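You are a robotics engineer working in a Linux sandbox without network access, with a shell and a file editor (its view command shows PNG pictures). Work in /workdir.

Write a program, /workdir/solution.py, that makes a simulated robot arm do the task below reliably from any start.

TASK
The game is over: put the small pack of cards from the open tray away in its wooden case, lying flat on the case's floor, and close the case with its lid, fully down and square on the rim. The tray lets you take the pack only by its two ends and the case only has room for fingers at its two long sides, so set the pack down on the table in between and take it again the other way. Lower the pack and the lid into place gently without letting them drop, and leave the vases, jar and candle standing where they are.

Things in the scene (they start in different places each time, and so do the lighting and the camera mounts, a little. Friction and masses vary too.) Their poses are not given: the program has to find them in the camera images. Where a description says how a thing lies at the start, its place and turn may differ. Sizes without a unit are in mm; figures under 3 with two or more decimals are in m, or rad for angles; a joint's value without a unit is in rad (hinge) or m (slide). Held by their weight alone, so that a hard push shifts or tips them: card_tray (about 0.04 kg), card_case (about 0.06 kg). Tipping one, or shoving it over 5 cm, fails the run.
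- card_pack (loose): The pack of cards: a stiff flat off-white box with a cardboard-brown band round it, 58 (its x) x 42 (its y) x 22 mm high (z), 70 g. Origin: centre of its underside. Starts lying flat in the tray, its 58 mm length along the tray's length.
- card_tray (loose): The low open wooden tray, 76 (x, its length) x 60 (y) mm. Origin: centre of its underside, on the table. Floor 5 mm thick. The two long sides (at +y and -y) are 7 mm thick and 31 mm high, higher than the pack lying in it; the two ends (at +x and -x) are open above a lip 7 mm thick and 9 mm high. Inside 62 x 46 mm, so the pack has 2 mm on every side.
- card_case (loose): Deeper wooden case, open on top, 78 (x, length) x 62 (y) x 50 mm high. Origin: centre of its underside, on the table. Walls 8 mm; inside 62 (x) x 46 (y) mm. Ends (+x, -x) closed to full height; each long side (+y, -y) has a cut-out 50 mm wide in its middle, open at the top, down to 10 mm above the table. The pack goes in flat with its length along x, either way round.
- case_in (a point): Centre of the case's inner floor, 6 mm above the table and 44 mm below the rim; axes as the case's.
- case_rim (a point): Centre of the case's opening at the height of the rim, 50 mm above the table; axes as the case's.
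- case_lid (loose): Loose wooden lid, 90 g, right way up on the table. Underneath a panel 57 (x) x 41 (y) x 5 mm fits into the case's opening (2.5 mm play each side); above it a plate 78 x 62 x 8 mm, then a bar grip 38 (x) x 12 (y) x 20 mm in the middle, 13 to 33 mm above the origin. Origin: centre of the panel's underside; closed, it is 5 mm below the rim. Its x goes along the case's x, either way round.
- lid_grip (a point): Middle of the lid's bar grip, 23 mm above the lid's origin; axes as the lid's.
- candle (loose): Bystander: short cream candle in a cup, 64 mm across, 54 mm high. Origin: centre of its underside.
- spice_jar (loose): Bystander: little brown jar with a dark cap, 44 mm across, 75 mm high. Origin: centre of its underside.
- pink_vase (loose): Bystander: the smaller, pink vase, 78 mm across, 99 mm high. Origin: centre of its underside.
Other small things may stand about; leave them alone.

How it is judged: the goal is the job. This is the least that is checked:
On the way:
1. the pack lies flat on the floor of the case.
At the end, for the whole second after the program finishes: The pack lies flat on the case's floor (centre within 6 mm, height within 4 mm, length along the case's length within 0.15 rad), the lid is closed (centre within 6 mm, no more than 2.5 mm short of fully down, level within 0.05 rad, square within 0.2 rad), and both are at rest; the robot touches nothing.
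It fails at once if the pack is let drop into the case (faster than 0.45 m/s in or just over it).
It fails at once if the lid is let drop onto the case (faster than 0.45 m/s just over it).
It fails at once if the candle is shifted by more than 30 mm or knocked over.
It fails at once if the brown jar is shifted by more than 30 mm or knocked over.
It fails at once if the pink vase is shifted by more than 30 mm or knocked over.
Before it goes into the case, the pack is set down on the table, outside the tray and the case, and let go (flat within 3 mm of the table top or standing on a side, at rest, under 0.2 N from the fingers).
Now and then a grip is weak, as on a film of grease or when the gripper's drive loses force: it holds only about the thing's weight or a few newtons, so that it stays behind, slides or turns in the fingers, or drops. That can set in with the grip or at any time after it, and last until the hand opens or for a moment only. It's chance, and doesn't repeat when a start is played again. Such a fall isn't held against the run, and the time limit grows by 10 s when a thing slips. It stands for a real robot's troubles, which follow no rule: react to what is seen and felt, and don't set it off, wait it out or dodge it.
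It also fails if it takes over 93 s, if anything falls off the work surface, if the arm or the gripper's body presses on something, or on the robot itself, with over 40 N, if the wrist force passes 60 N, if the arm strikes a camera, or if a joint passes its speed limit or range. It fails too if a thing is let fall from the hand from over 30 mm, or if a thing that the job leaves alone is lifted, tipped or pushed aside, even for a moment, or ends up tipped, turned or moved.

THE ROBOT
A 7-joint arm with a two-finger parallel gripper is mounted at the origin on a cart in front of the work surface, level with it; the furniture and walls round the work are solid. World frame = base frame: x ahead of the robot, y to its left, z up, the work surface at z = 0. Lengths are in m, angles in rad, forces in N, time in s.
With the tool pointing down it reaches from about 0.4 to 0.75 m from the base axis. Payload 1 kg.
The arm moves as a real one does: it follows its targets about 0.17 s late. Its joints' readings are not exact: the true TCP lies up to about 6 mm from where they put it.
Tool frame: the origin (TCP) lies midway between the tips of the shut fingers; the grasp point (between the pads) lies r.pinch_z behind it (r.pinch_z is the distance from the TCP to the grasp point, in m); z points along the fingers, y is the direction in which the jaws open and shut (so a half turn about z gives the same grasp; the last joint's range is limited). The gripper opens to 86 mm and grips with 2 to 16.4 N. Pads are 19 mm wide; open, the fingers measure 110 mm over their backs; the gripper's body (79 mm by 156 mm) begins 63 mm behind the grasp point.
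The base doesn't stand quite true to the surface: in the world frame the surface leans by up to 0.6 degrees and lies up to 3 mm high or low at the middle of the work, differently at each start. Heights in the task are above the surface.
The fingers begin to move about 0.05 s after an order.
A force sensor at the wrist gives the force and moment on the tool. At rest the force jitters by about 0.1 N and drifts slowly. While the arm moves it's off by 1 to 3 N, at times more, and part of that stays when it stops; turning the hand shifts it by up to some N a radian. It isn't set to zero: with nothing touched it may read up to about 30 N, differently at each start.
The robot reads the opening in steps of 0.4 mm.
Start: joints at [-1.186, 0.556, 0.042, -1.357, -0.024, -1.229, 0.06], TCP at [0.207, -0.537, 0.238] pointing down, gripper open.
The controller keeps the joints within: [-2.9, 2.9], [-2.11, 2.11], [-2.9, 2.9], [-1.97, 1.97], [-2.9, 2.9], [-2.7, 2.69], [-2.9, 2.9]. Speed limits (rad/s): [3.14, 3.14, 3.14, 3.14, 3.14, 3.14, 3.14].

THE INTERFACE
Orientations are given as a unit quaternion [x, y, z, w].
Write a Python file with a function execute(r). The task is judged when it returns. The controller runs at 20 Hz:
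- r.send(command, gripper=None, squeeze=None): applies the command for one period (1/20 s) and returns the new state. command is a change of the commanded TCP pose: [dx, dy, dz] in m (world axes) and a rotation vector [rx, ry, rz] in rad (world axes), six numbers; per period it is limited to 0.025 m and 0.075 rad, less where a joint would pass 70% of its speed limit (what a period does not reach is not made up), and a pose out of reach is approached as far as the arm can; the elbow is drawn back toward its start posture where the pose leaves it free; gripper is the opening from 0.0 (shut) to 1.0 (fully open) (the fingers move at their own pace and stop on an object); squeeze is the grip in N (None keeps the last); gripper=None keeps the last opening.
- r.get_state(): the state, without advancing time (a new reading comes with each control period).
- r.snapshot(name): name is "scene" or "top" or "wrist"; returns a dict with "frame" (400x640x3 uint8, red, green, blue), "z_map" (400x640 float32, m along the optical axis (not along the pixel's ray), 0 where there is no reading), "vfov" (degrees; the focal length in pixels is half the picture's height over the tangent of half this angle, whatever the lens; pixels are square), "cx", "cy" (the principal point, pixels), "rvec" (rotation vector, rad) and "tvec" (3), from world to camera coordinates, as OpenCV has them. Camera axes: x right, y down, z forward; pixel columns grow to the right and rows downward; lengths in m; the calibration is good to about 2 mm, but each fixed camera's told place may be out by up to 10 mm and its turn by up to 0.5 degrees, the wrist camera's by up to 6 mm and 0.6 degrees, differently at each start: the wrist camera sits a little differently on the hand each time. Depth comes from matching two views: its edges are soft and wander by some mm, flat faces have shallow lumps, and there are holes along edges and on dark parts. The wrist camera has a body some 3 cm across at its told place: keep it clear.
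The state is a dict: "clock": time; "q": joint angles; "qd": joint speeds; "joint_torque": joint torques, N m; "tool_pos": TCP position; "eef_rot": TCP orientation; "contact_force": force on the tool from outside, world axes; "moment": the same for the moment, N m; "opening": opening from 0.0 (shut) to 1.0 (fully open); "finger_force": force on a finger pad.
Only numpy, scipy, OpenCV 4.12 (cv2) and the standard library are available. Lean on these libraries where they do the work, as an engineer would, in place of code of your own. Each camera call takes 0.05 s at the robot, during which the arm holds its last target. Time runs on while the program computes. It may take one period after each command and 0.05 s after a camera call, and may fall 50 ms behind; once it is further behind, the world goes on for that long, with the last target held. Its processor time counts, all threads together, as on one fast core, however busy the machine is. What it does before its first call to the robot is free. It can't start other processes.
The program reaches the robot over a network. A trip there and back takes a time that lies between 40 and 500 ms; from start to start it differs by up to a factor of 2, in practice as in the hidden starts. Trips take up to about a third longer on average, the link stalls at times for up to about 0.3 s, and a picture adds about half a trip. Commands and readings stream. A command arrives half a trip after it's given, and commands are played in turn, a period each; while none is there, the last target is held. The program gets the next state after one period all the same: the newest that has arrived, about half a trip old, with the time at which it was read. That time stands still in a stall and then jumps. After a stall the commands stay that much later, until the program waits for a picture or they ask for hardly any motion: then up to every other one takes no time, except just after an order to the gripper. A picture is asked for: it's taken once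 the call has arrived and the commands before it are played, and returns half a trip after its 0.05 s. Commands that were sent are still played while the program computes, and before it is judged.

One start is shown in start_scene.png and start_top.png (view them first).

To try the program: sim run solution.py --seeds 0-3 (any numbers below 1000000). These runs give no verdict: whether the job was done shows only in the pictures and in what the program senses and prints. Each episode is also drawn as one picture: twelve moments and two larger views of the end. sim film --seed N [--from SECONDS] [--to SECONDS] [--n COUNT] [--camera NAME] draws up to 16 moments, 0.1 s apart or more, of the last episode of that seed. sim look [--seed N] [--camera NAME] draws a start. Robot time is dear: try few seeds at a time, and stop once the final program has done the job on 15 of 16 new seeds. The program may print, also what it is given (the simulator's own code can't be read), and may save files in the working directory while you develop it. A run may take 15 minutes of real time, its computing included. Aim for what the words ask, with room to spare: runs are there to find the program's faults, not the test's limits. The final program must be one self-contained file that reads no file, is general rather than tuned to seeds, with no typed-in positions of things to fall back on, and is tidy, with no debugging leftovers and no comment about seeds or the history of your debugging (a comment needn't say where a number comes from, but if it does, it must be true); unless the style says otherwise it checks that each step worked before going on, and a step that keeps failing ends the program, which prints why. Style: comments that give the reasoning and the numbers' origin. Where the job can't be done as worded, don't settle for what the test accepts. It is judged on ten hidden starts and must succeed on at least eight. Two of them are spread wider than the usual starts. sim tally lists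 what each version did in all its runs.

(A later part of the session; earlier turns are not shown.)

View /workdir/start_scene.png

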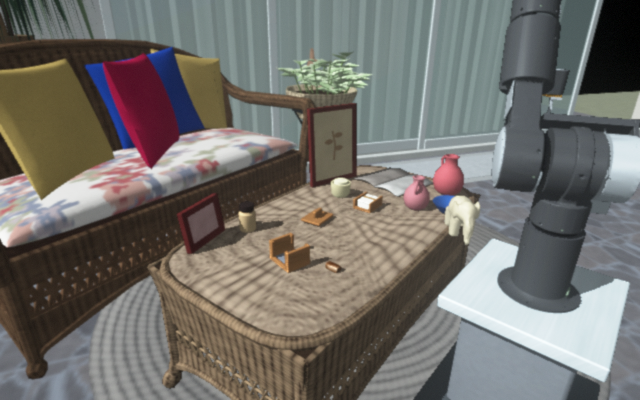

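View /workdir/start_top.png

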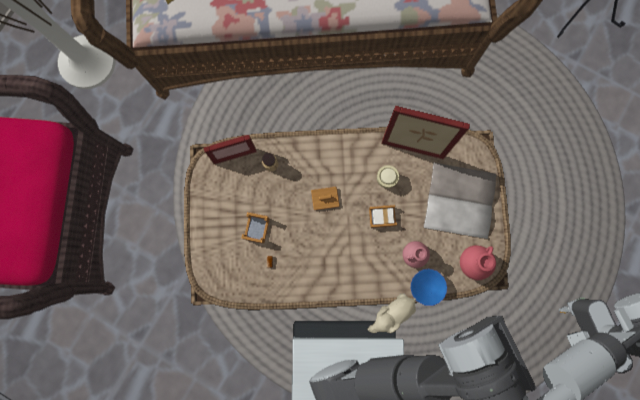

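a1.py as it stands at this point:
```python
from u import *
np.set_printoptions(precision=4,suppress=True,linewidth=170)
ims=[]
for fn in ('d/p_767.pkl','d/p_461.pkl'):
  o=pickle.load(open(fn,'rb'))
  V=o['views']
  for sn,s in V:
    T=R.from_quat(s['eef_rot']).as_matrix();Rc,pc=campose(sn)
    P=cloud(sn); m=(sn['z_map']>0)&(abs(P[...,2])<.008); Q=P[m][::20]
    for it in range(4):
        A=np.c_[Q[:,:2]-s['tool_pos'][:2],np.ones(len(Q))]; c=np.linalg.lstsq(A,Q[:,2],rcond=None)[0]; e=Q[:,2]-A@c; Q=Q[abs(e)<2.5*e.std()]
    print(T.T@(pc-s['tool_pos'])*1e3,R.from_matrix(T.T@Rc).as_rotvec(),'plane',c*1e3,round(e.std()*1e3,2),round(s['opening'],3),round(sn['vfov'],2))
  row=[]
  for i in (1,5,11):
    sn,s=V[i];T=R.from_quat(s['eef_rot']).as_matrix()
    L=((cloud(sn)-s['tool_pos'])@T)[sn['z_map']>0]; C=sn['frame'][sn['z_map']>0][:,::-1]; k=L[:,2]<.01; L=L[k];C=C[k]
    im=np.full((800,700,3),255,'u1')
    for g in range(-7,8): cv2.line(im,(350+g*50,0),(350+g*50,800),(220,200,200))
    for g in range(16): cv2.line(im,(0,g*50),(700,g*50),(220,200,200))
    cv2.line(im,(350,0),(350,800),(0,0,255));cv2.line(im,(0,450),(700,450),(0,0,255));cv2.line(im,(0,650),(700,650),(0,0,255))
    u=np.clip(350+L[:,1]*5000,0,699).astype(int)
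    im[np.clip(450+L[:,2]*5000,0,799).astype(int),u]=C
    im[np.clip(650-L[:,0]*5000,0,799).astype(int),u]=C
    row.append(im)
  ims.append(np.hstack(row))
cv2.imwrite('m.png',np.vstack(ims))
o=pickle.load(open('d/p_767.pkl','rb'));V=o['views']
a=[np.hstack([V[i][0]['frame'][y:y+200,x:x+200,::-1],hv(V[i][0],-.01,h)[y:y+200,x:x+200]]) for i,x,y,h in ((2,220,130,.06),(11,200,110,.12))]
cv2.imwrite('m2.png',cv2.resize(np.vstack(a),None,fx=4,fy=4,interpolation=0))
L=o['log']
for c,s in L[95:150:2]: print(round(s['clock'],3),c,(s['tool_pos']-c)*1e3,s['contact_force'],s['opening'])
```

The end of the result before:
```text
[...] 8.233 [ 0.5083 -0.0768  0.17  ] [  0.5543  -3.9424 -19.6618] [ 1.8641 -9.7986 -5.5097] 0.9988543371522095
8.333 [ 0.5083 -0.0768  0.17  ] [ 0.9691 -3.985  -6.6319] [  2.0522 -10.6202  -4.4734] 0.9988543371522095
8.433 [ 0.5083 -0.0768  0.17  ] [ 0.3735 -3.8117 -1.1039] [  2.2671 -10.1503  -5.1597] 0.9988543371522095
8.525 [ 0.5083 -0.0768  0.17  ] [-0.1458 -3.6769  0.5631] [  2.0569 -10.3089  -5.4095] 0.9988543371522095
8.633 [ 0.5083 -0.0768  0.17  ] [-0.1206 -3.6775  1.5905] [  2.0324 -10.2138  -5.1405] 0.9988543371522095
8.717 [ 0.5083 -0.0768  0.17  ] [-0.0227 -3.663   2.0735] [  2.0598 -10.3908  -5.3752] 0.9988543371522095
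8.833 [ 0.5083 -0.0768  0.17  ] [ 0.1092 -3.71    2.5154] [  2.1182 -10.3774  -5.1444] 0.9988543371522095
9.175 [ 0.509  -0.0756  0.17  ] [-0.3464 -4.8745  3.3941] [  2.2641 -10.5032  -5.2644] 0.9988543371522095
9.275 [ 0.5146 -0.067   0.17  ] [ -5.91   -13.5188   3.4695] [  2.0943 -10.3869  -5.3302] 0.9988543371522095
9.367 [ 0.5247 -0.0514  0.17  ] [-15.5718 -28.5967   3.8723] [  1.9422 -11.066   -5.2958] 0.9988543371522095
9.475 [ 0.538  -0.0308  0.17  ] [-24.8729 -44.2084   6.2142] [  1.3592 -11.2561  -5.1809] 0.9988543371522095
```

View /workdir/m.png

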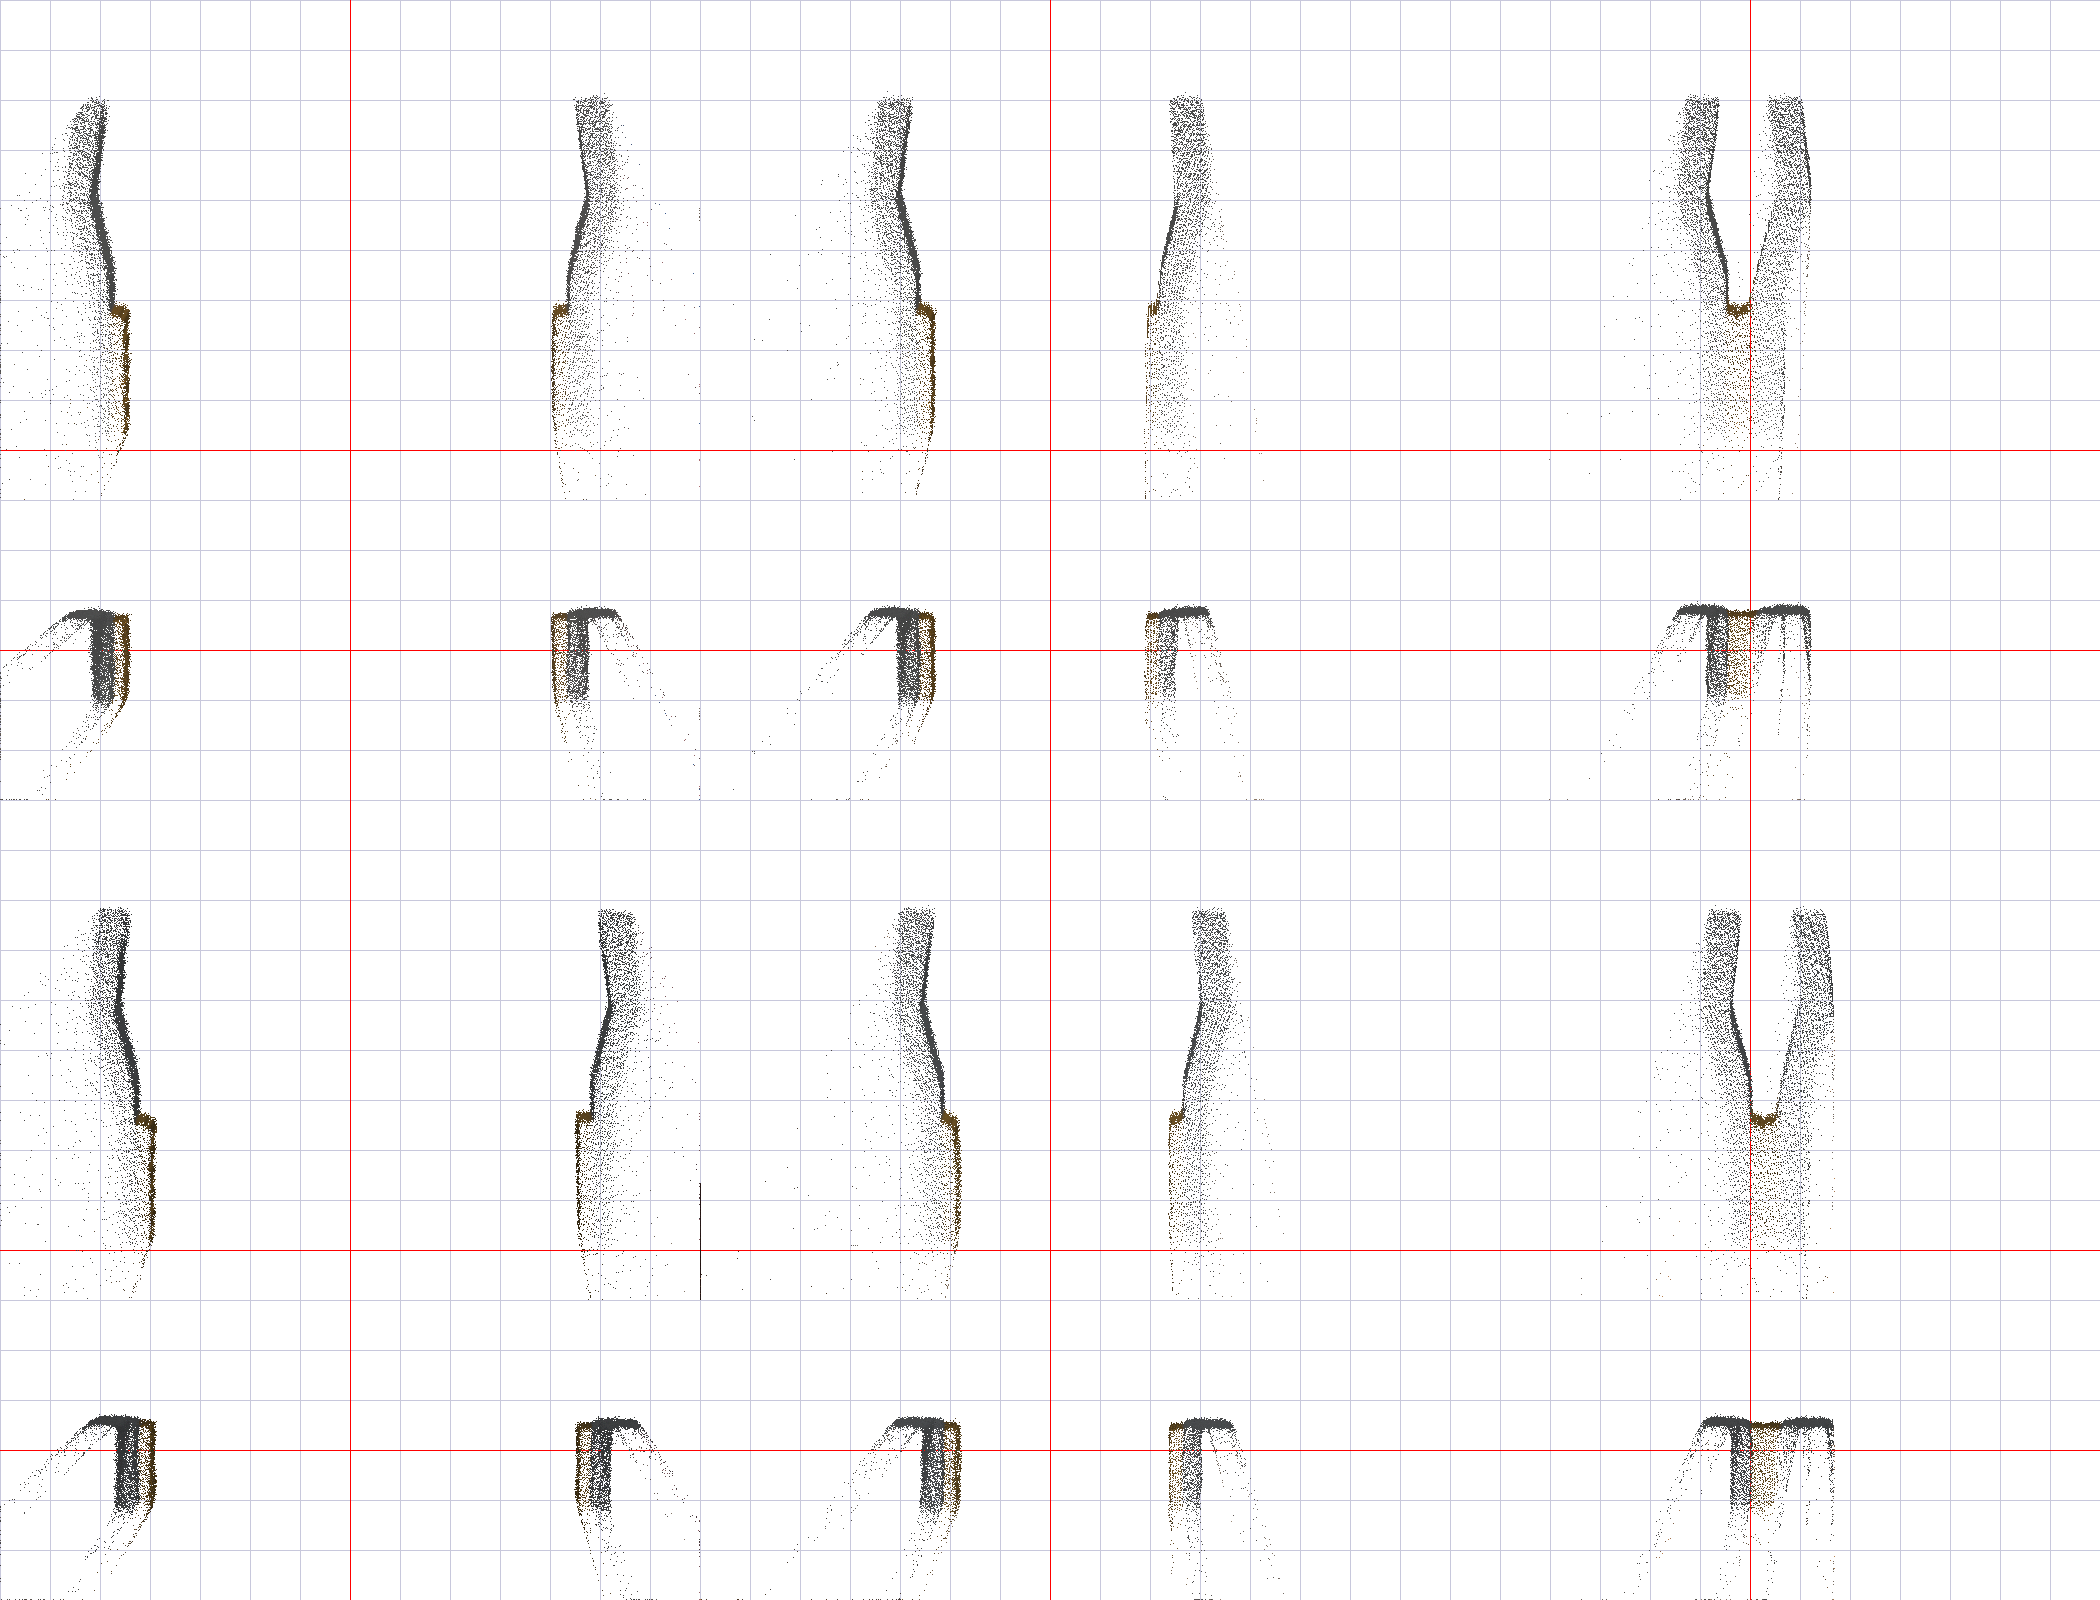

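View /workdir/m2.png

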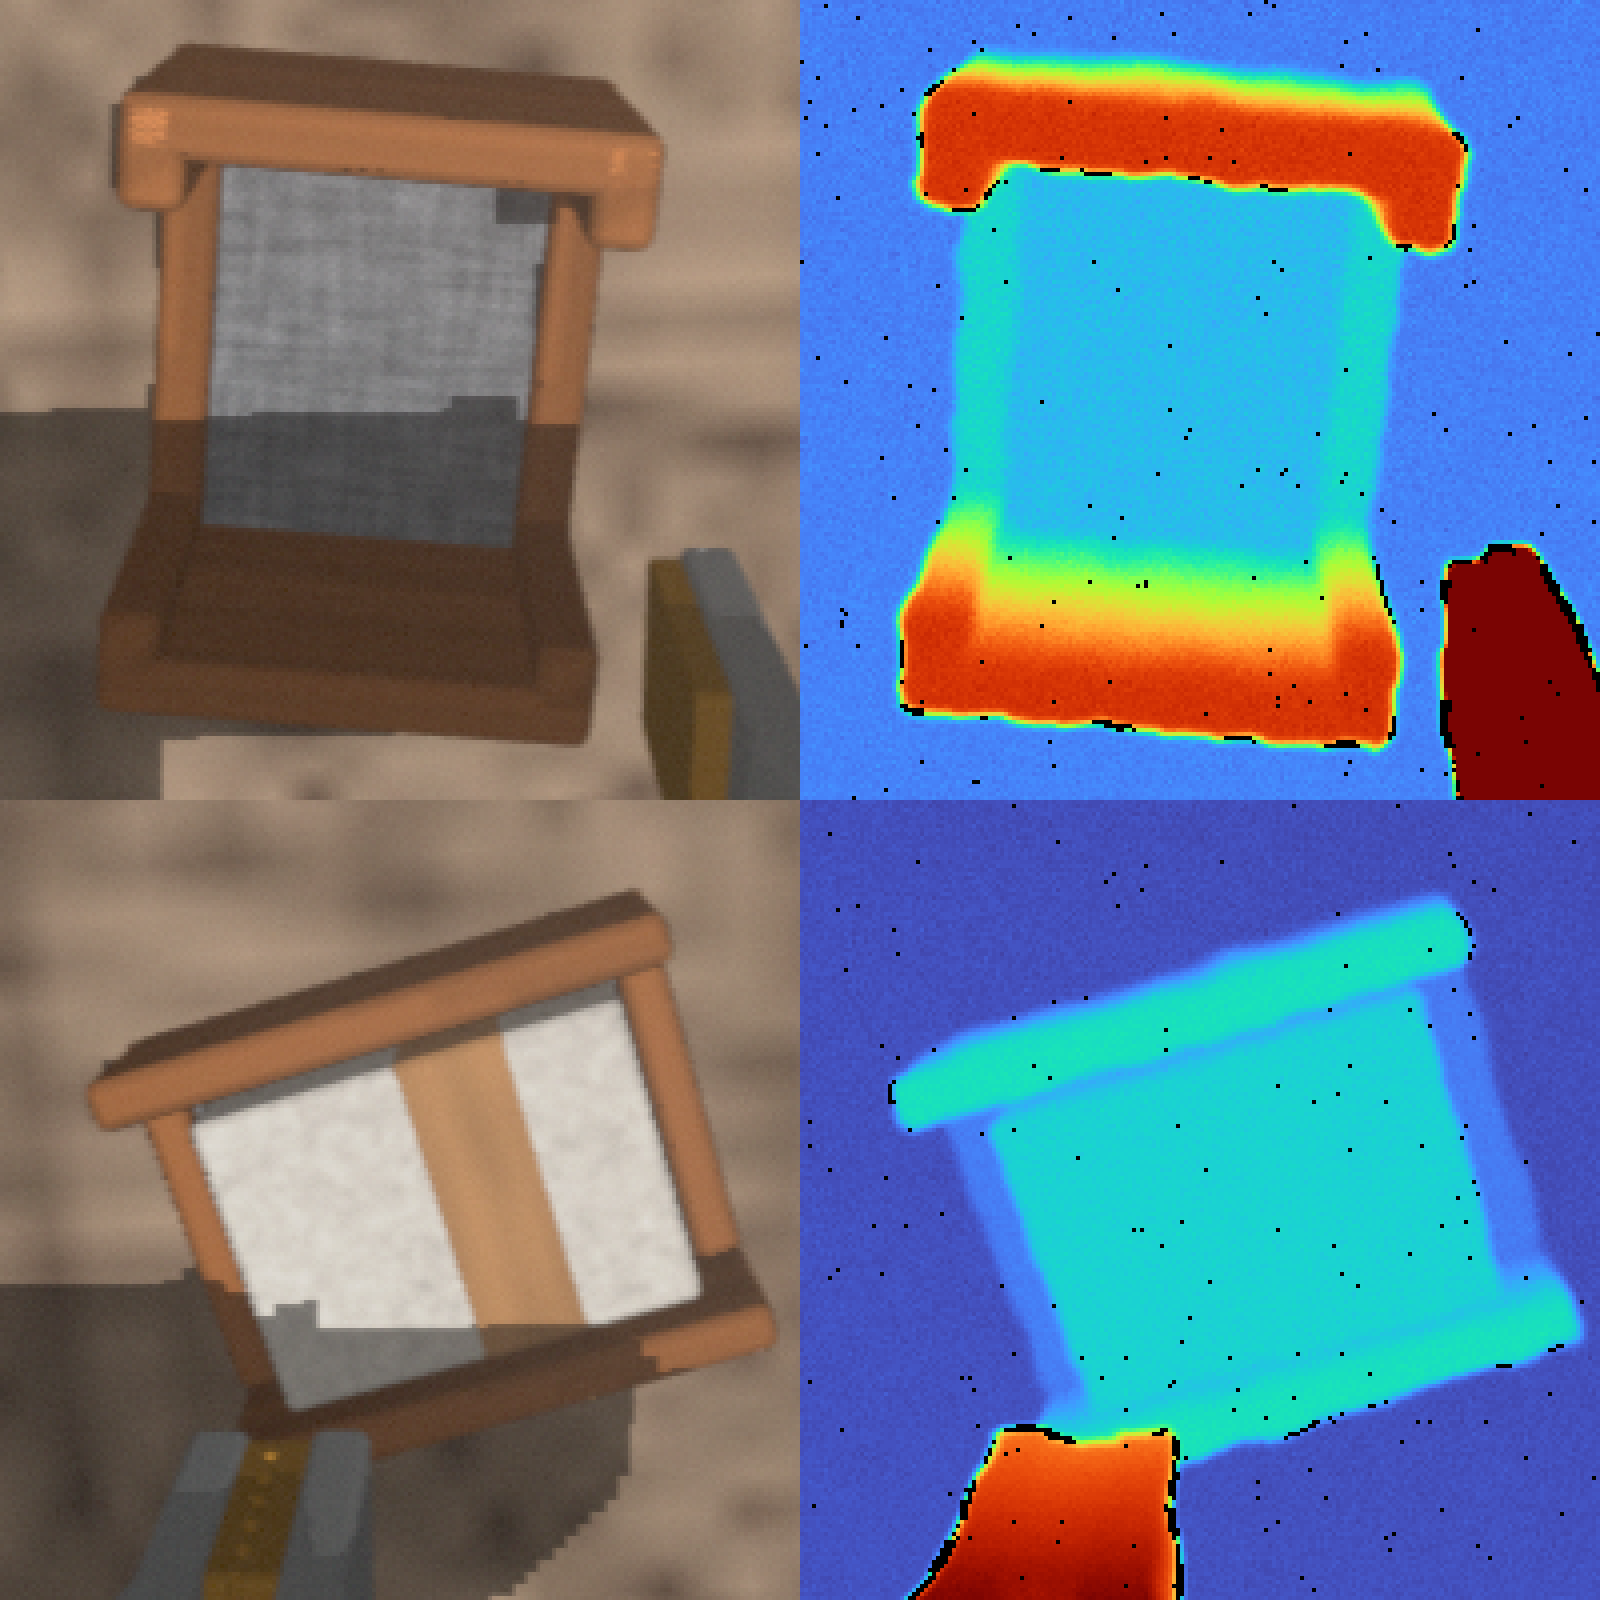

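```bash
cd /workdir; cat > part1.py <<'E'
import cv2
import numpy as np
from scipy import ndimage
from scipy.spatial.transform import Rotation

MM = 1e-3
UP = np.array([0.0, 0.0, 1.0])


# ------------------------------------------------------------------ shapes

def boxes(*specs):
    """Boxes (n, lo/hi, xyz) in m from (x0, x1, y0, y1, z0, z1) in mm, mirrored in x and y."""
    out = set()
    for x0, x1, y0, y1, z0, z1 in specs:
        for xs in ((x0, x1), (-x1, -x0)):
            for ys in ((y0, y1), (-y1, -y0)):
                out.add(tuple(zip(xs, ys, (z0, z1))))
    return np.array(sorted(out)) * MM


# All sizes are the task's. The pack's frame is put at its centre, so that it
# is the same box whichever face is up; the others keep the task's origins.
PACK_HALF = np.array([29, 21, 11]) * MM
SHAPE = {
    "pack": np.array([[-PACK_HALF, PACK_HALF]]),
    "tray": boxes((-38, 38, -30, 30, 0, 5), (-38, 38, 23, 30, 0, 31), (31, 38, -30, 30, 0, 9)),
    "case": boxes((-39, 39, -31, 31, 0, 6), (31, 39, -31, 31, 0, 50),
                  (25, 31, 23, 31, 0, 50), (-25, 25, 23, 31, 0, 10)),
    "lid": boxes((-28.5, 28.5, -20.5, 20.5, 0, 5), (-39, 39, -31, 31, 5, 13),
                 (-19, 19, -6, 6, 13, 33)),
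}


def finger_boxes(gap):
    """The fingers in the tool frame at a given gap, as the wrist camera's depth shows them."""
    y = gap / MM / 2
    return boxes((-10, 10, y, y + 9, -30, 1), (-10, 10, y + 2, y + 14, -80, -30))


# ------------------------------------------------------------------- poses

def pose(pos=(0, 0, 0), rot=np.eye(3)):
    T = np.eye(4)
    T[:3, :3], T[:3, 3] = rot, pos
    return T


def turn(vector):
    return Rotation.from_rotvec(vector).as_matrix()


def rotvec(rot):
    return Rotation.from_matrix(rot[:3, :3]).as_rotvec()


inv = np.linalg.inv


def apply(T, points):
    return points @ T[:3, :3].T + T[:3, 3]


def corners(shape):
    pick = np.indices((2, 2, 2)).reshape(3, -1).T
    return shape[:, pick, np.arange(3)].reshape(-1, 3)


def distance_to(shape, T, points):
    """Distance of world points from a shape at pose T (0 inside it)."""
    p = apply(inv(T), points)[:, None]
    return np.linalg.norm(p - np.clip(p, shape[:, 0], shape[:, 1]), axis=2).min(axis=1)


# ------------------------------------------------------------------ vision

class View:
    """One picture, with the camera's pose in the world and the table plane seen in it."""

    def __init__(self, shot):
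        self.rgb, self.z = shot["frame"], shot["z_map"]
        rows, cols = self.z.shape
        self.f = rows / 2 / np.tan(np.radians(shot["vfov"]) / 2)
        self.centre = np.array([shot["cx"], shot["cy"]])
        self.ray_x = ((np.arange(cols) - shot["cx"]) / self.f).astype(np.float32)
        self.ray_y = ((np.arange(rows) - shot["cy"]) / self.f).astype(np.float32)
        self.camera = inv(pose(np.ravel(shot["tvec"]), turn(np.ravel(shot["rvec"]))))
        self.hand = []      # (shape, pose) of the fingers, if they are in the picture
        self.table = None   # a frame on the table plane, z up

    def points(self, step=1):
        """World points and their colours, without the smeared ones along tall edges."""
        z = self.z[::step, ::step]
        kernel = np.ones((3, 3), np.uint8)
        spread = cv2.dilate(self.z, kernel) - cv2.erode(np.where(self.z > 0, self.z, 9), kernel)
        v, u = np.nonzero((z > 0) & (spread[::step, ::step] < 0.04 * z))
        v, u = v * step, u * step
        rays = np.column_stack([self.ray_x[u], self.ray_y[v], np.ones(len(u))])
        return apply(self.camera, rays * self.z[v, u, None]), self.rgb[v, u].astype(np.float32)

    def find_table(self, near, radius, noise):
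        """Fit the table plane round a place, narrowing the band of points to the noise."""
        p = self.points(5)[0]
        p = p[(np.linalg.norm(p[:, :2] - near[:2], axis=1) < radius) & (abs(p[:, 2]) < 0.025)]
        if len(p) < 100:
            raise GiveUp("the table is not in view")
        A = np.column_stack([p[:, :2] - near[:2], np.ones(len(p))])
        plane = np.array([0, 0, np.median(p[:, 2])])
        for band in (5, 3, 2, 2):
            keep = abs(p[:, 2] - A @ plane) < band * noise
            plane = np.linalg.lstsq(A[keep], p[keep, 2], rcond=None)[0]
        self.table = pose([*near[:2], plane[2]], turn([plane[1], -plane[0], 0]))

    def height(self, points):
        return (points - self.table[:3, 3]) @ self.table[:3, 2]

    def on_table(self, xy, yaw, lift=0.0):
        """Pose of a thing that stands level at xy, its origin `lift` above the table."""
        p = np.array([*xy[:2], 0.0])
        p[2] = lift - self.height(p)
        return pose(p, self.table[:3, :3] @ turn(yaw * UP))

    def window(self, shape, T, margin, step):
        """Row and column slices round a shape's image."""
        p = apply(inv(self.camera) @ T, corners(shape))
        uv = p[:, :2] / np.maximum(p[:, 2:], 0.02) * self.f + self.centre
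        size = self.z.shape[::-1]
        lo = np.clip(uv.min(axis=0) - margin, 0, size).astype(int)
        hi = np.clip(uv.max(axis=0) + margin, 0, size).astype(int)
        return slice(lo[1], hi[1], step), slice(lo[0], hi[0], step)

    def render(self, things, window, table=False):
        """Depth picture of (shape, pose) pairs, by the slab test of rays against boxes."""
        x, y = self.ray_x[window[1]][None], self.ray_y[window[0]][:, None]
        depth = np.full((y.size, x.size), 9, np.float32)
        if table:
            C = (inv(self.table) @ self.camera).astype(np.float32)
            depth = -C[2, 3] / np.minimum(C[2, 0] * x + C[2, 1] * y + C[2, 2], -0.1)
        for shape, T in things:
            C = (inv(T) @ self.camera).astype(np.float32)
            slow = [1 / (C[k, 0] * x + C[k, 1] * y + C[k, 2] + 1e-9) for k in range(3)]
            for lo, hi in (shape - C[:3, 3]).astype(np.float32):
                enter, leave = np.float32(0), np.float32(9)
                for k in range(3):
                    a, b = lo[k] * slow[k], hi[k] * slow[k]
                    enter = np.maximum(enter, np.minimum(a, b))
                    leave = np.minimum(leave, np.maximum(a, b))
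                depth = np.where((enter < leave) & (enter < depth), enter, depth)
        return depth

    def fit(self, shape, T, others=(), level=False, levels=(4, 4, 2, 2, 2, 1, 1, 1)):
        """Refine a pose until the rendered depth matches the picture; returns (pose, match).

        Gauss-Newton on the range-flow equation, coarse to fine (`levels` are pixel
        steps). Faces and outlines both count, so every direction is pinned down. With
        `level` the thing may only slide and turn about its z. `match` is the share of
        the pixels on and just round the thing that agree with the picture.
        """
        match, cache = 0.0, {}
        for step in levels:
            if step not in cache:
                w = self.window(shape, T, 10 * step, step)
                if min(self.z[w].shape) < 8:
                    return T, 0.0
                cache[step] = w, self.render(others, w, table=True), self.render(self.hand, w)
            w, rest, fingers = cache[step]
            own = self.render([(shape, T)], w)
            sharp = np.minimum(own, rest)
            hidden = cv2.dilate((fingers < sharp).astype(np.uint8), disc(1 + 4 // step))
            valid = ((self.z[w] > 0) & (hidden == 0)).astype(np.float32)
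            mine = cv2.dilate((own < rest).astype(np.uint8), disc(3))
            v, u = np.nonzero(mine * valid)
            if len(v) * step ** 2 < 600:
                return T, 0.0
            # The sensor softens edges over about 1.3 px; the model is softened alike.
            model = cv2.GaussianBlur(sharp, (0, 0), 1.3 / step)
            error = (self.z[w] - model) * valid
            if step > 1:    # blurring both further widens the range of capture
                error = cv2.GaussianBlur(error, (0, 0), 1.5) / (cv2.GaussianBlur(valid, (0, 0), 1.5) + 1e-6)
                model = cv2.GaussianBlur(model, (0, 0), 1.5)
            gy, gx = (g[v, u] / step for g in np.gradient(model))
            error = error[v, u]
            # Just outside the outline it is the nearest bit of the thing that moves the edge.
            z = np.where(own < 9, own, cv2.erode(own, disc(3)))[v, u]
            x, y = self.ray_x[w[1]][u], self.ray_y[w[0]][v]
            normal = np.column_stack([-gx * self.f / z, -gy * self.f / z,
                                      1 + (gx * x + gy * y) * self.f / z])
            to_thing = inv(T) @ self.camera
            normal = normal @ to_thing[:3, :3].T
            arm = apply(to_thing, np.column_stack([x * z, y * z, z]))
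            J = np.hstack([normal, np.cross(arm, normal)])
            # Noise: under 1 mm on faces, and edges that wander by about a pixel.
            sigma = np.hypot(0.8 * MM, np.hypot(gx, gy) * 0.8) * step
            weight = 1 / (sigma ** 2 + (error / 2) ** 2) / (1 + (error / sigma / 8) ** 2)
            match = np.mean(abs(error) < 2.5 * sigma)
            free = [0, 1, 5] if level else slice(None)
            J = J[:, free]
            damping = np.diag(np.repeat([1 / (2 * MM) ** 2, 1 / 0.05 ** 2], 3)[free])
            move = np.zeros(6)
            move[free] = np.linalg.solve((J.T * weight) @ J + damping, (J.T * weight) @ error)
            T = T @ pose(move[:3], turn(move[3:]))
        return T, match


def disc(radius):
    return cv2.getStructuringElement(cv2.MORPH_ELLIPSE, (2 * radius + 1,) * 2)


class GiveUp(Exception):
    """The job cannot be carried on; the message says why."""


def warmth(rgb):
    """log(red / blue): the same in light and shade; wood is well above the table, card below."""
    return np.log((rgb[:, 0] + 4) / (rgb[:, 2] + 4))


def template(name, yaw, cell):
    """Height and warmth (relative to the table's) of a thing from above, and a weight mask."""
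    n = int(0.06 / cell)
    x, y = np.mgrid[-n:n + 1, -n:n + 1] * cell
    x, y = x * np.cos(yaw) + y * np.sin(yaw), y * np.cos(yaw) - x * np.sin(yaw)
    height = np.zeros_like(x)
    for lo, hi in SHAPE[name]:
        inside = (x >= lo[0]) & (x <= hi[0]) & (y >= lo[1]) & (y <= hi[1])
        height = np.maximum(height, inside * hi[2])
    # Warmth values are read off the cameras' pictures.
    warm = 0.55 * (height > 0)
    if name == "case":
        warm[(abs(x) < 0.031) & (abs(y) < 0.023)] = -0.35
    if name == "tray":      # with the pack in it
        pack = (abs(x) < PACK_HALF[0]) & (abs(y) < PACK_HALF[1])
        height[pack], warm[pack] = 0.027, -0.2
    mask = (abs(x) < 0.047) & (abs(y) < 0.039)
    return [cv2.GaussianBlur(a.astype(np.float32), (0, 0), 1) for a in (height, warm, mask)]


def search(view, names, centre, half, cell, step):
    """Best place and turn of each named upright thing within a box, by template matching."""
    p, rgb = view.points(step)
    h, warm = view.height(p), warmth(rgb)
    for shape, T in view.hand:
        keep = h < 0.06
        p, h, warm = p[keep], h[keep], warm[keep]
    warm = warm - np.median(warm[(abs(h) < 0.005) & np.all(abs(p[:, :2] - centre) < half, axis=1)])
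    size = (2 * np.asarray(half) / cell).astype(int) * np.ones(2, int)
    origin = centre - size * cell / 2
    span = list(zip(origin, origin + size * cell))
    count, h_sum, warm_sum = (
        cv2.GaussianBlur(np.histogram2d(p[:, 0], p[:, 1], size, span, weights=w)[0]
                         .astype(np.float32), (0, 0), 0.8)
        for w in (None, np.clip(h, -0.03, 0.1), np.clip(warm, -0.5, 0.7)))
    seen = (count > 0.15).astype(np.float32)
    # Scaled so that 12 mm of height weigh as much as 0.25 of warmth.
    scales = (0.012, 0.25)
    maps = [s / (count + 1e-6) * seen / k for s, k in zip((h_sum, warm_sum), scales)]
    energy = maps[0] ** 2 + maps[1] ** 2
    found = {}
    for name in names:
        best = (np.inf,)
        for yaw in np.arange(0, np.pi, np.pi / 18):
            *model, mask = template(name, yaw, cell)
            model = [m / k for m, k in zip(model, scales)]
            corr = lambda image, kernel: cv2.matchTemplate(image, kernel * mask, cv2.TM_CCORR)
            # Squared difference over the cells seen, as a share of what bare table would score.
            bare = corr(seen, model[0] ** 2 + model[1] ** 2)
            cost = (corr(energy, 1) - 2 * corr(maps[0], model[0]) - 2 * corr(maps[1], model[1])
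                    + bare + 50) / (bare + 50)
            i = np.unravel_index(np.argmin(cost), cost.shape)
            if cost[i] < best[0]:
                best = cost[i], origin + (np.array(i) + len(mask) / 2) * cell, yaw
        found[name] = view.on_table(*best[1:]), best[0]
    return found
E
cat > a2.py <<'E'
import pickle,time
from part1 import *
np.set_printoptions(precision=2,suppress=True,linewidth=170)
cv2.setNumThreads(1)
for fn in ('d/p_767.pkl','d/p_461.pkl'):
  o=pickle.load(open(fn,'rb'))
  for k in ('top2','top'):
    t=time.time();v=View(o[k]); v.find_table(np.array([.55,0]),.3,.003)
    F=search(v,['tray','case','lid'],np.array([.56,0]),np.array([.33,.55]),.003,1)
    print(time.time()-t,{n:(T[:3,3]*1e3,round(np.degrees(rotvec(T)[2])),round(float(c),2)) for n,(T,c) in F.items()})
  for i,(sn,s) in enumerate(o['views']):
    tool=pose(s['tool_pos'],Rotation.from_quat(s['eef_rot']).as_matrix())
    v=View(sn)
    p,c=v.points(); L=apply(inv(tool),p); 
    M=pose([.0726,.0178,-.1441],turn([-.2186,-.2184,1.5606])); tool=v.camera@inv(M); L=apply(inv(tool),p)
    k=(L[:,2]<.01)&(L[:,2]>-.04)&(warmth(c)>.5)
    pads=[L[k&(L[:,1]*g>0)] for g in (-1,1)]
    if s['opening']>.9: print('   pads',[len(q) for q in pads],np.mean([q.mean(0) for q in pads],0)*1e3, np.percentile(L[k][:,0],90)*1e3,np.percentile(L[k][:,2],[3,97])*1e3, np.percentile(warmth(c)[(L[:,2]<.01)&(L[:,2]>-.04)],[10,50,70,80,90]))
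    if i==0: continue
    n=min(F,key=lambda n:np.linalg.norm(F[n][0][:2,3]-tool[:2,3]))
    v.hand=[(finger_boxes(s['opening']*.086),tool)]
    t=time.time();v.find_table(F[n][0][:3,3],.11,.0007)
    T,c=search(v,[n],F[n][0][:2,3],.1,.003,2)[n];t1=time.time()
    oth=[(SHAPE['pack'],T@pose([0,0,.016]))] if n=='tray' else []
    T2,m=v.fit(SHAPE[n],T,oth,True);t2=time.time()
    T3,m3=v.fit(SHAPE[n],T2,oth,False)
    d=inv(T2)@T3
    print(i,n,T[:3,3]*1e3,round(float(c),2),T2[:3,3]*1e3,round(np.degrees(rotvec(T2)[2]),2),round(m,2),'6dof',d[:3,3]*1e3,np.degrees(rotvec(d)),round(m3,2),'t',round(t1-t,3),round(t2-t1,3))
    if n=='tray':
        T4,m4=v.fit(SHAPE['pack'],T2@pose([0,0,.016]),[(SHAPE['tray'],T2)]); d=inv(T2)@T4; print('  pack',d[:3,3]*1e3,np.degrees(rotvec(d)),m4)
E
python3 a2.py
```

```text
3.856950521469116 {'tray': (array([486.5 , 184.5 ,  -7.49]), 110, 0.24), 'case': (array([507.5 , -79.5 ,  -8.48]), 0, 0.19), 'lid': (array([645.5 , 100.5 ,  -9.31]), 70, 0.09)}
1.8763048648834229 {'tray': (array([486.5 , 184.5 ,  -7.25]), 110, 0.21), 'case': (array([507.5 , -79.5 ,  -8.36]), 0, 0.18), 'lid': (array([645.5 , 100.5 ,  -8.69]), 70, 0.09)}
   pads [2036, 819] [  0.74  -1.8  -21.05] 6.672330936643566 [-28.63  -5.26] [-0.01  0.04  0.94  1.03  1.12]
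   pads [2011, 836] [  0.76  -1.81 -21.08] 6.700249845261442 [-28.69  -5.31] [-0.01  0.07  0.91  0.98  1.07]
1 case [512.   -93.     1.03] 0.16 [512.64 -93.21   1.02] -4.8 0.99 6dof [-0.   -0.    0.11] [-0.    0.01  0.01] 0.99 t 0.386 0.039
   pads [2033, 837] [  0.66  -1.81 -21.09] 6.668904211739757 [-28.6  -5.3] [-0.01  0.07  0.91  0.99  1.07]
2 case [512.   -93.     1.14] 0.24 [512.49 -93.46   1.14] -4.99 0.98 6dof [-0.06  0.03  0.01] [0.05 0.11 0.01] 0.98 t 0.915 0.378
   pads [1996, 851] [  0.59  -1.84 -21.08] 6.65771829684052 [-28.59  -5.43] [-0.01  0.06  0.9   0.98  1.07]
3 case [512.   -93.     1.05] 0.19 [512.87 -93.53   1.04] -4.93 0.99 6dof [ 0.03 -0.03  0.06] [-0.06 -0.05  0.  ] 0.99 t 0.487 0.077
   pads [2018, 847] [  0.59  -1.82 -21.05] 6.661713616778919 [-28.57  -5.68] [-0.01  0.07  0.9   0.98  1.06]
4 lid [653.    84.    -0.01] 0.03 [652.53  84.83  -0.01] 70.0 0.98 6dof [ 0.01  0.01 -0.26] [0.01 0.06 0.  ] 0.99 t 0.28 0.034
5 lid [650.    84.     0.11] 0.04 [652.13  84.76   0.1 ] 69.5 0.94 6dof [ 0.04 -0.09 -0.38] [-0.36 -0.1   0.12] 0.95 t 0.313 0.043
   pads [1983, 821] [  0.6   -1.82 -21.05] 6.6010494987652555 [-28.54  -5.67] [-0.01  0.08  0.9   0.98  1.05]
6 lid [653.    78.    -0.04] 0.03 [652.38  80.33  -0.04] 70.08 0.97 6dof [ 0.04 -0.02 -0.25] [-0.03 -0.3   0.07] 0.97 t 0.31 0.035
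7 lid [653.    84.     0.07] 0.03 [652.47  84.91   0.07] 70.07 0.96 6dof [-0.   -0.04 -0.3 ] [-0.19 -0.12  0.03] 0.97 t 0.354 0.032
8 lid [659.    87.     0.13] 0.03 [656.76  85.18   0.13] 70.0 0.97 6dof [-0.02 -0.04 -0.26] [-0.08  0.07  0.01] 0.98 t 0.465 0.037
   pads [2008, 848] [  0.81  -1.82 -21.13] 6.606109434761032 [-28.65  -5.49] [-0.01  0.07  0.9   0.98  1.06]
9 lid [653.    87.    -0.09] 0.03 [652.39  85.12  -0.09] 69.82 0.98 6dof [ 0.06  0.   -0.29] [ 0.01 -0.21  0.01] 0.98 t 0.75 0.056
   pads [1995, 845] [  0.62  -1.84 -21.11] 6.602404428619046 [-28.66  -5.35] [-0.01  0.07  0.89  0.98  1.07]
10 tray [491.   171.     1.09] 0.19 [493.44 170.65   1.08] 106.71 0.86 6dof [ 0.2  -0.42 -0.6 ] [-1.1   0.11 -0.02] 0.87 t 0.726 0.074
  pack [-0.45  0.38 15.94] [ 0.42 -0.1  -0.51] 0.9823376623376623
11 tray [491.   171.     1.16] 0.19 [493.39 170.27   1.14] 106.72 0.85 6dof [-0.02 -0.16 -0.59] [-0.51 -0.01  0.04] 0.86 t 0.491 0.053
  pack [-0.41 -3.42 15.89] [ 1.43  0.1  -0.27] 0.9086890901250539
   pads [1998, 816] [  0.68  -1.85 -21.15] 6.598352574822108 [-28.59  -5.29] [-0.01  0.08  0.9   0.98  1.07]
12 tray [491.   171.     1.05] 0.18 [493.56 170.09   1.03] 107.06 0.86 6dof [ 0.2  -0.33 -0.79] [-0.93  0.62 -0.03] 0.89 t 0.381 0.036
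  pack [-0.2  -2.66 15.91] [ 1.8  -0.01 -0.55] 0.8836812144212524
4.566340446472168 {'tray': (array([573.5, -40.5,   2.7]), 90, 0.25), 'case': (array([558.5 , 268.5 ,   4.62]), 160, 0.28), 'lid': (array([672.5 , 184.5 ,   4.79]), 10, 0.11)}
1.436654806137085 {'tray': (array([573.5, -40.5,   2.2]), 90, 0.25), 'case': (array([558.5 , 268.5 ,   4.52]), 160, 0.24), 'lid': (array([675.5 , 184.5 ,   4.15]), 10, 0.1)}
   pads [1791, 1042] [ -1.31   2.93 -19.13] 4.876392773927197 [-27.1   -4.36] [-0.07 -0.01  0.88  0.97  1.05]
   pads [1830, 1010] [ -1.33   3.03 -19.19] 4.938648288525526 [-27.03  -4.22] [-0.07 -0.02  0.87  0.97  1.07]
1 tray [560.   -51.    -1.72] 0.19 [561.7  -51.02  -1.71] 92.16 0.93 6dof [-0.   -0.25 -0.73] [-0.8   0.21 -0.  ] 0.93 t 0.267 0.024
  pack [ 0.17 -0.18 15.85] [-0.02  0.14  1.33] 0.9658678286129266
   pads [1830, 998] [ -1.34   2.98 -19.11] 4.8832444452361905 [-26.99  -4.04] [-0.07 -0.02  0.88  0.97  1.06]
2 tray [560.   -51.    -1.83] 0.2 [561.18 -50.04  -1.82] 92.55 0.9 6dof [-0.08 -0.15 -0.78] [-0.54  0.23  0.  ] 0.92 t 0.327 0.053
  pack [-0.29 -1.64 15.9 ] [ 1.11  0.06 -0.29] 0.9569199457259159
   pads [1821, 1037] [ -1.34   2.95 -18.96] 4.965445308761619 [-27.02  -4.05] [-0.07 -0.02  0.87  0.97  1.07]
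3 tray [560.   -51.    -1.81] 0.19 [561.82 -51.09  -1.79] 92.67 0.94 6dof [ 0.15 -0.31 -0.78] [-0.98  0.43 -0.02] 0.93 t 0.32 0.023
  pack [ 0.21 -1.07 15.98] [ 1.21  0.12 -0.12] 0.969626168224299
   pads [1831, 1035] [ -1.28   2.99 -18.99] 4.8844342338578155 [-27.07  -4.02] [-0.07 -0.02  0.89  0.97  1.04]
4 lid [665.   174.     0.16] 0.02 [666.   172.69   0.16] 10.58 0.97 6dof [-0.02 -0.   -0.21] [-0.01 -0.17  0.01] 0.98 t 0.527 0.025
5 lid [665.   174.     0.06] 0.03 [665.31 172.89   0.06] 10.93 0.96 6dof [ 0.05  0.04 -0.33] [-0.16 -0.35 -0.05] 0.97 t 0.416 0.057
   pads [1873, 1042] [ -1.31   2.97 -19.24] 4.943902011445294 [-27.13  -3.82] [-0.07 -0.03  1.01  1.1   1.15]
6 lid [671.   171.    -0.03] 0.03 [673.34 172.58   0.01] 10.99 0.94 6dof [-0.06  0.08 -0.36] [ 0.31 -0.25 -0.03] 0.96 t 0.575 0.06
7 lid [665.   174.     0.16] 0.02 [665.4  172.79   0.16] 10.5 0.96 6dof [ 0.05 -0.01 -0.34] [-0.21 -0.33 -0.03] 0.97 t 0.476 0.03
8 lid [665.   180.     0.13] 0.03 [665.56 180.34   0.13] 10.75 0.96 6dof [ 0.   -0.05 -0.29] [-0.17 -0.02  0.01] 0.96 t 0.319 0.038
   pads [1842, 1024] [ -1.28   2.96 -18.92] 4.847676303235682 [-27.03  -3.68] [-0.07 -0.02  0.89  0.96  1.04]
9 lid [665.   174.     0.01] 0.02 [665.93 172.85   0.02] 10.61 0.96 6dof [-0.01 -0.03 -0.27] [-0.17 -0.4  -0.01] 0.97 t 0.531 0.119
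   pads [1824, 1033] [ -1.33   2.95 -19.31] 4.92224578730589 [-27.05  -4.04] [-0.07 -0.02  0.88  0.97  1.06]
10 case [548.   261.     0.48] 0.23 [549.02 259.17   0.48] 156.53 0.98 6dof [ 0.02 -0.03  0.03] [-0.06 -0.04 -0.01] 0.98 t 0.426 0.092
11 case [548.   261.     0.36] 0.3 [548.6  259.72   0.36] 156.03 0.96 6dof [ 0.24 -0.09  0.04] [-0.14 -0.44  0.01] 0.97 t 0.309 0.051
   pads [1838, 1004] [ -1.36   2.97 -19.08] 5.0135793834317655 [-26.97  -4.15] [-0.07 -0.01  0.88  0.97  1.06]
12 case [548.   261.     0.37] 0.3 [549.22 259.37   0.38] 156.28 0.99 6dof [0.02 0.04 0.05] [ 0.09 -0.04 -0.01] 0.99 t 0.269 0.035
```

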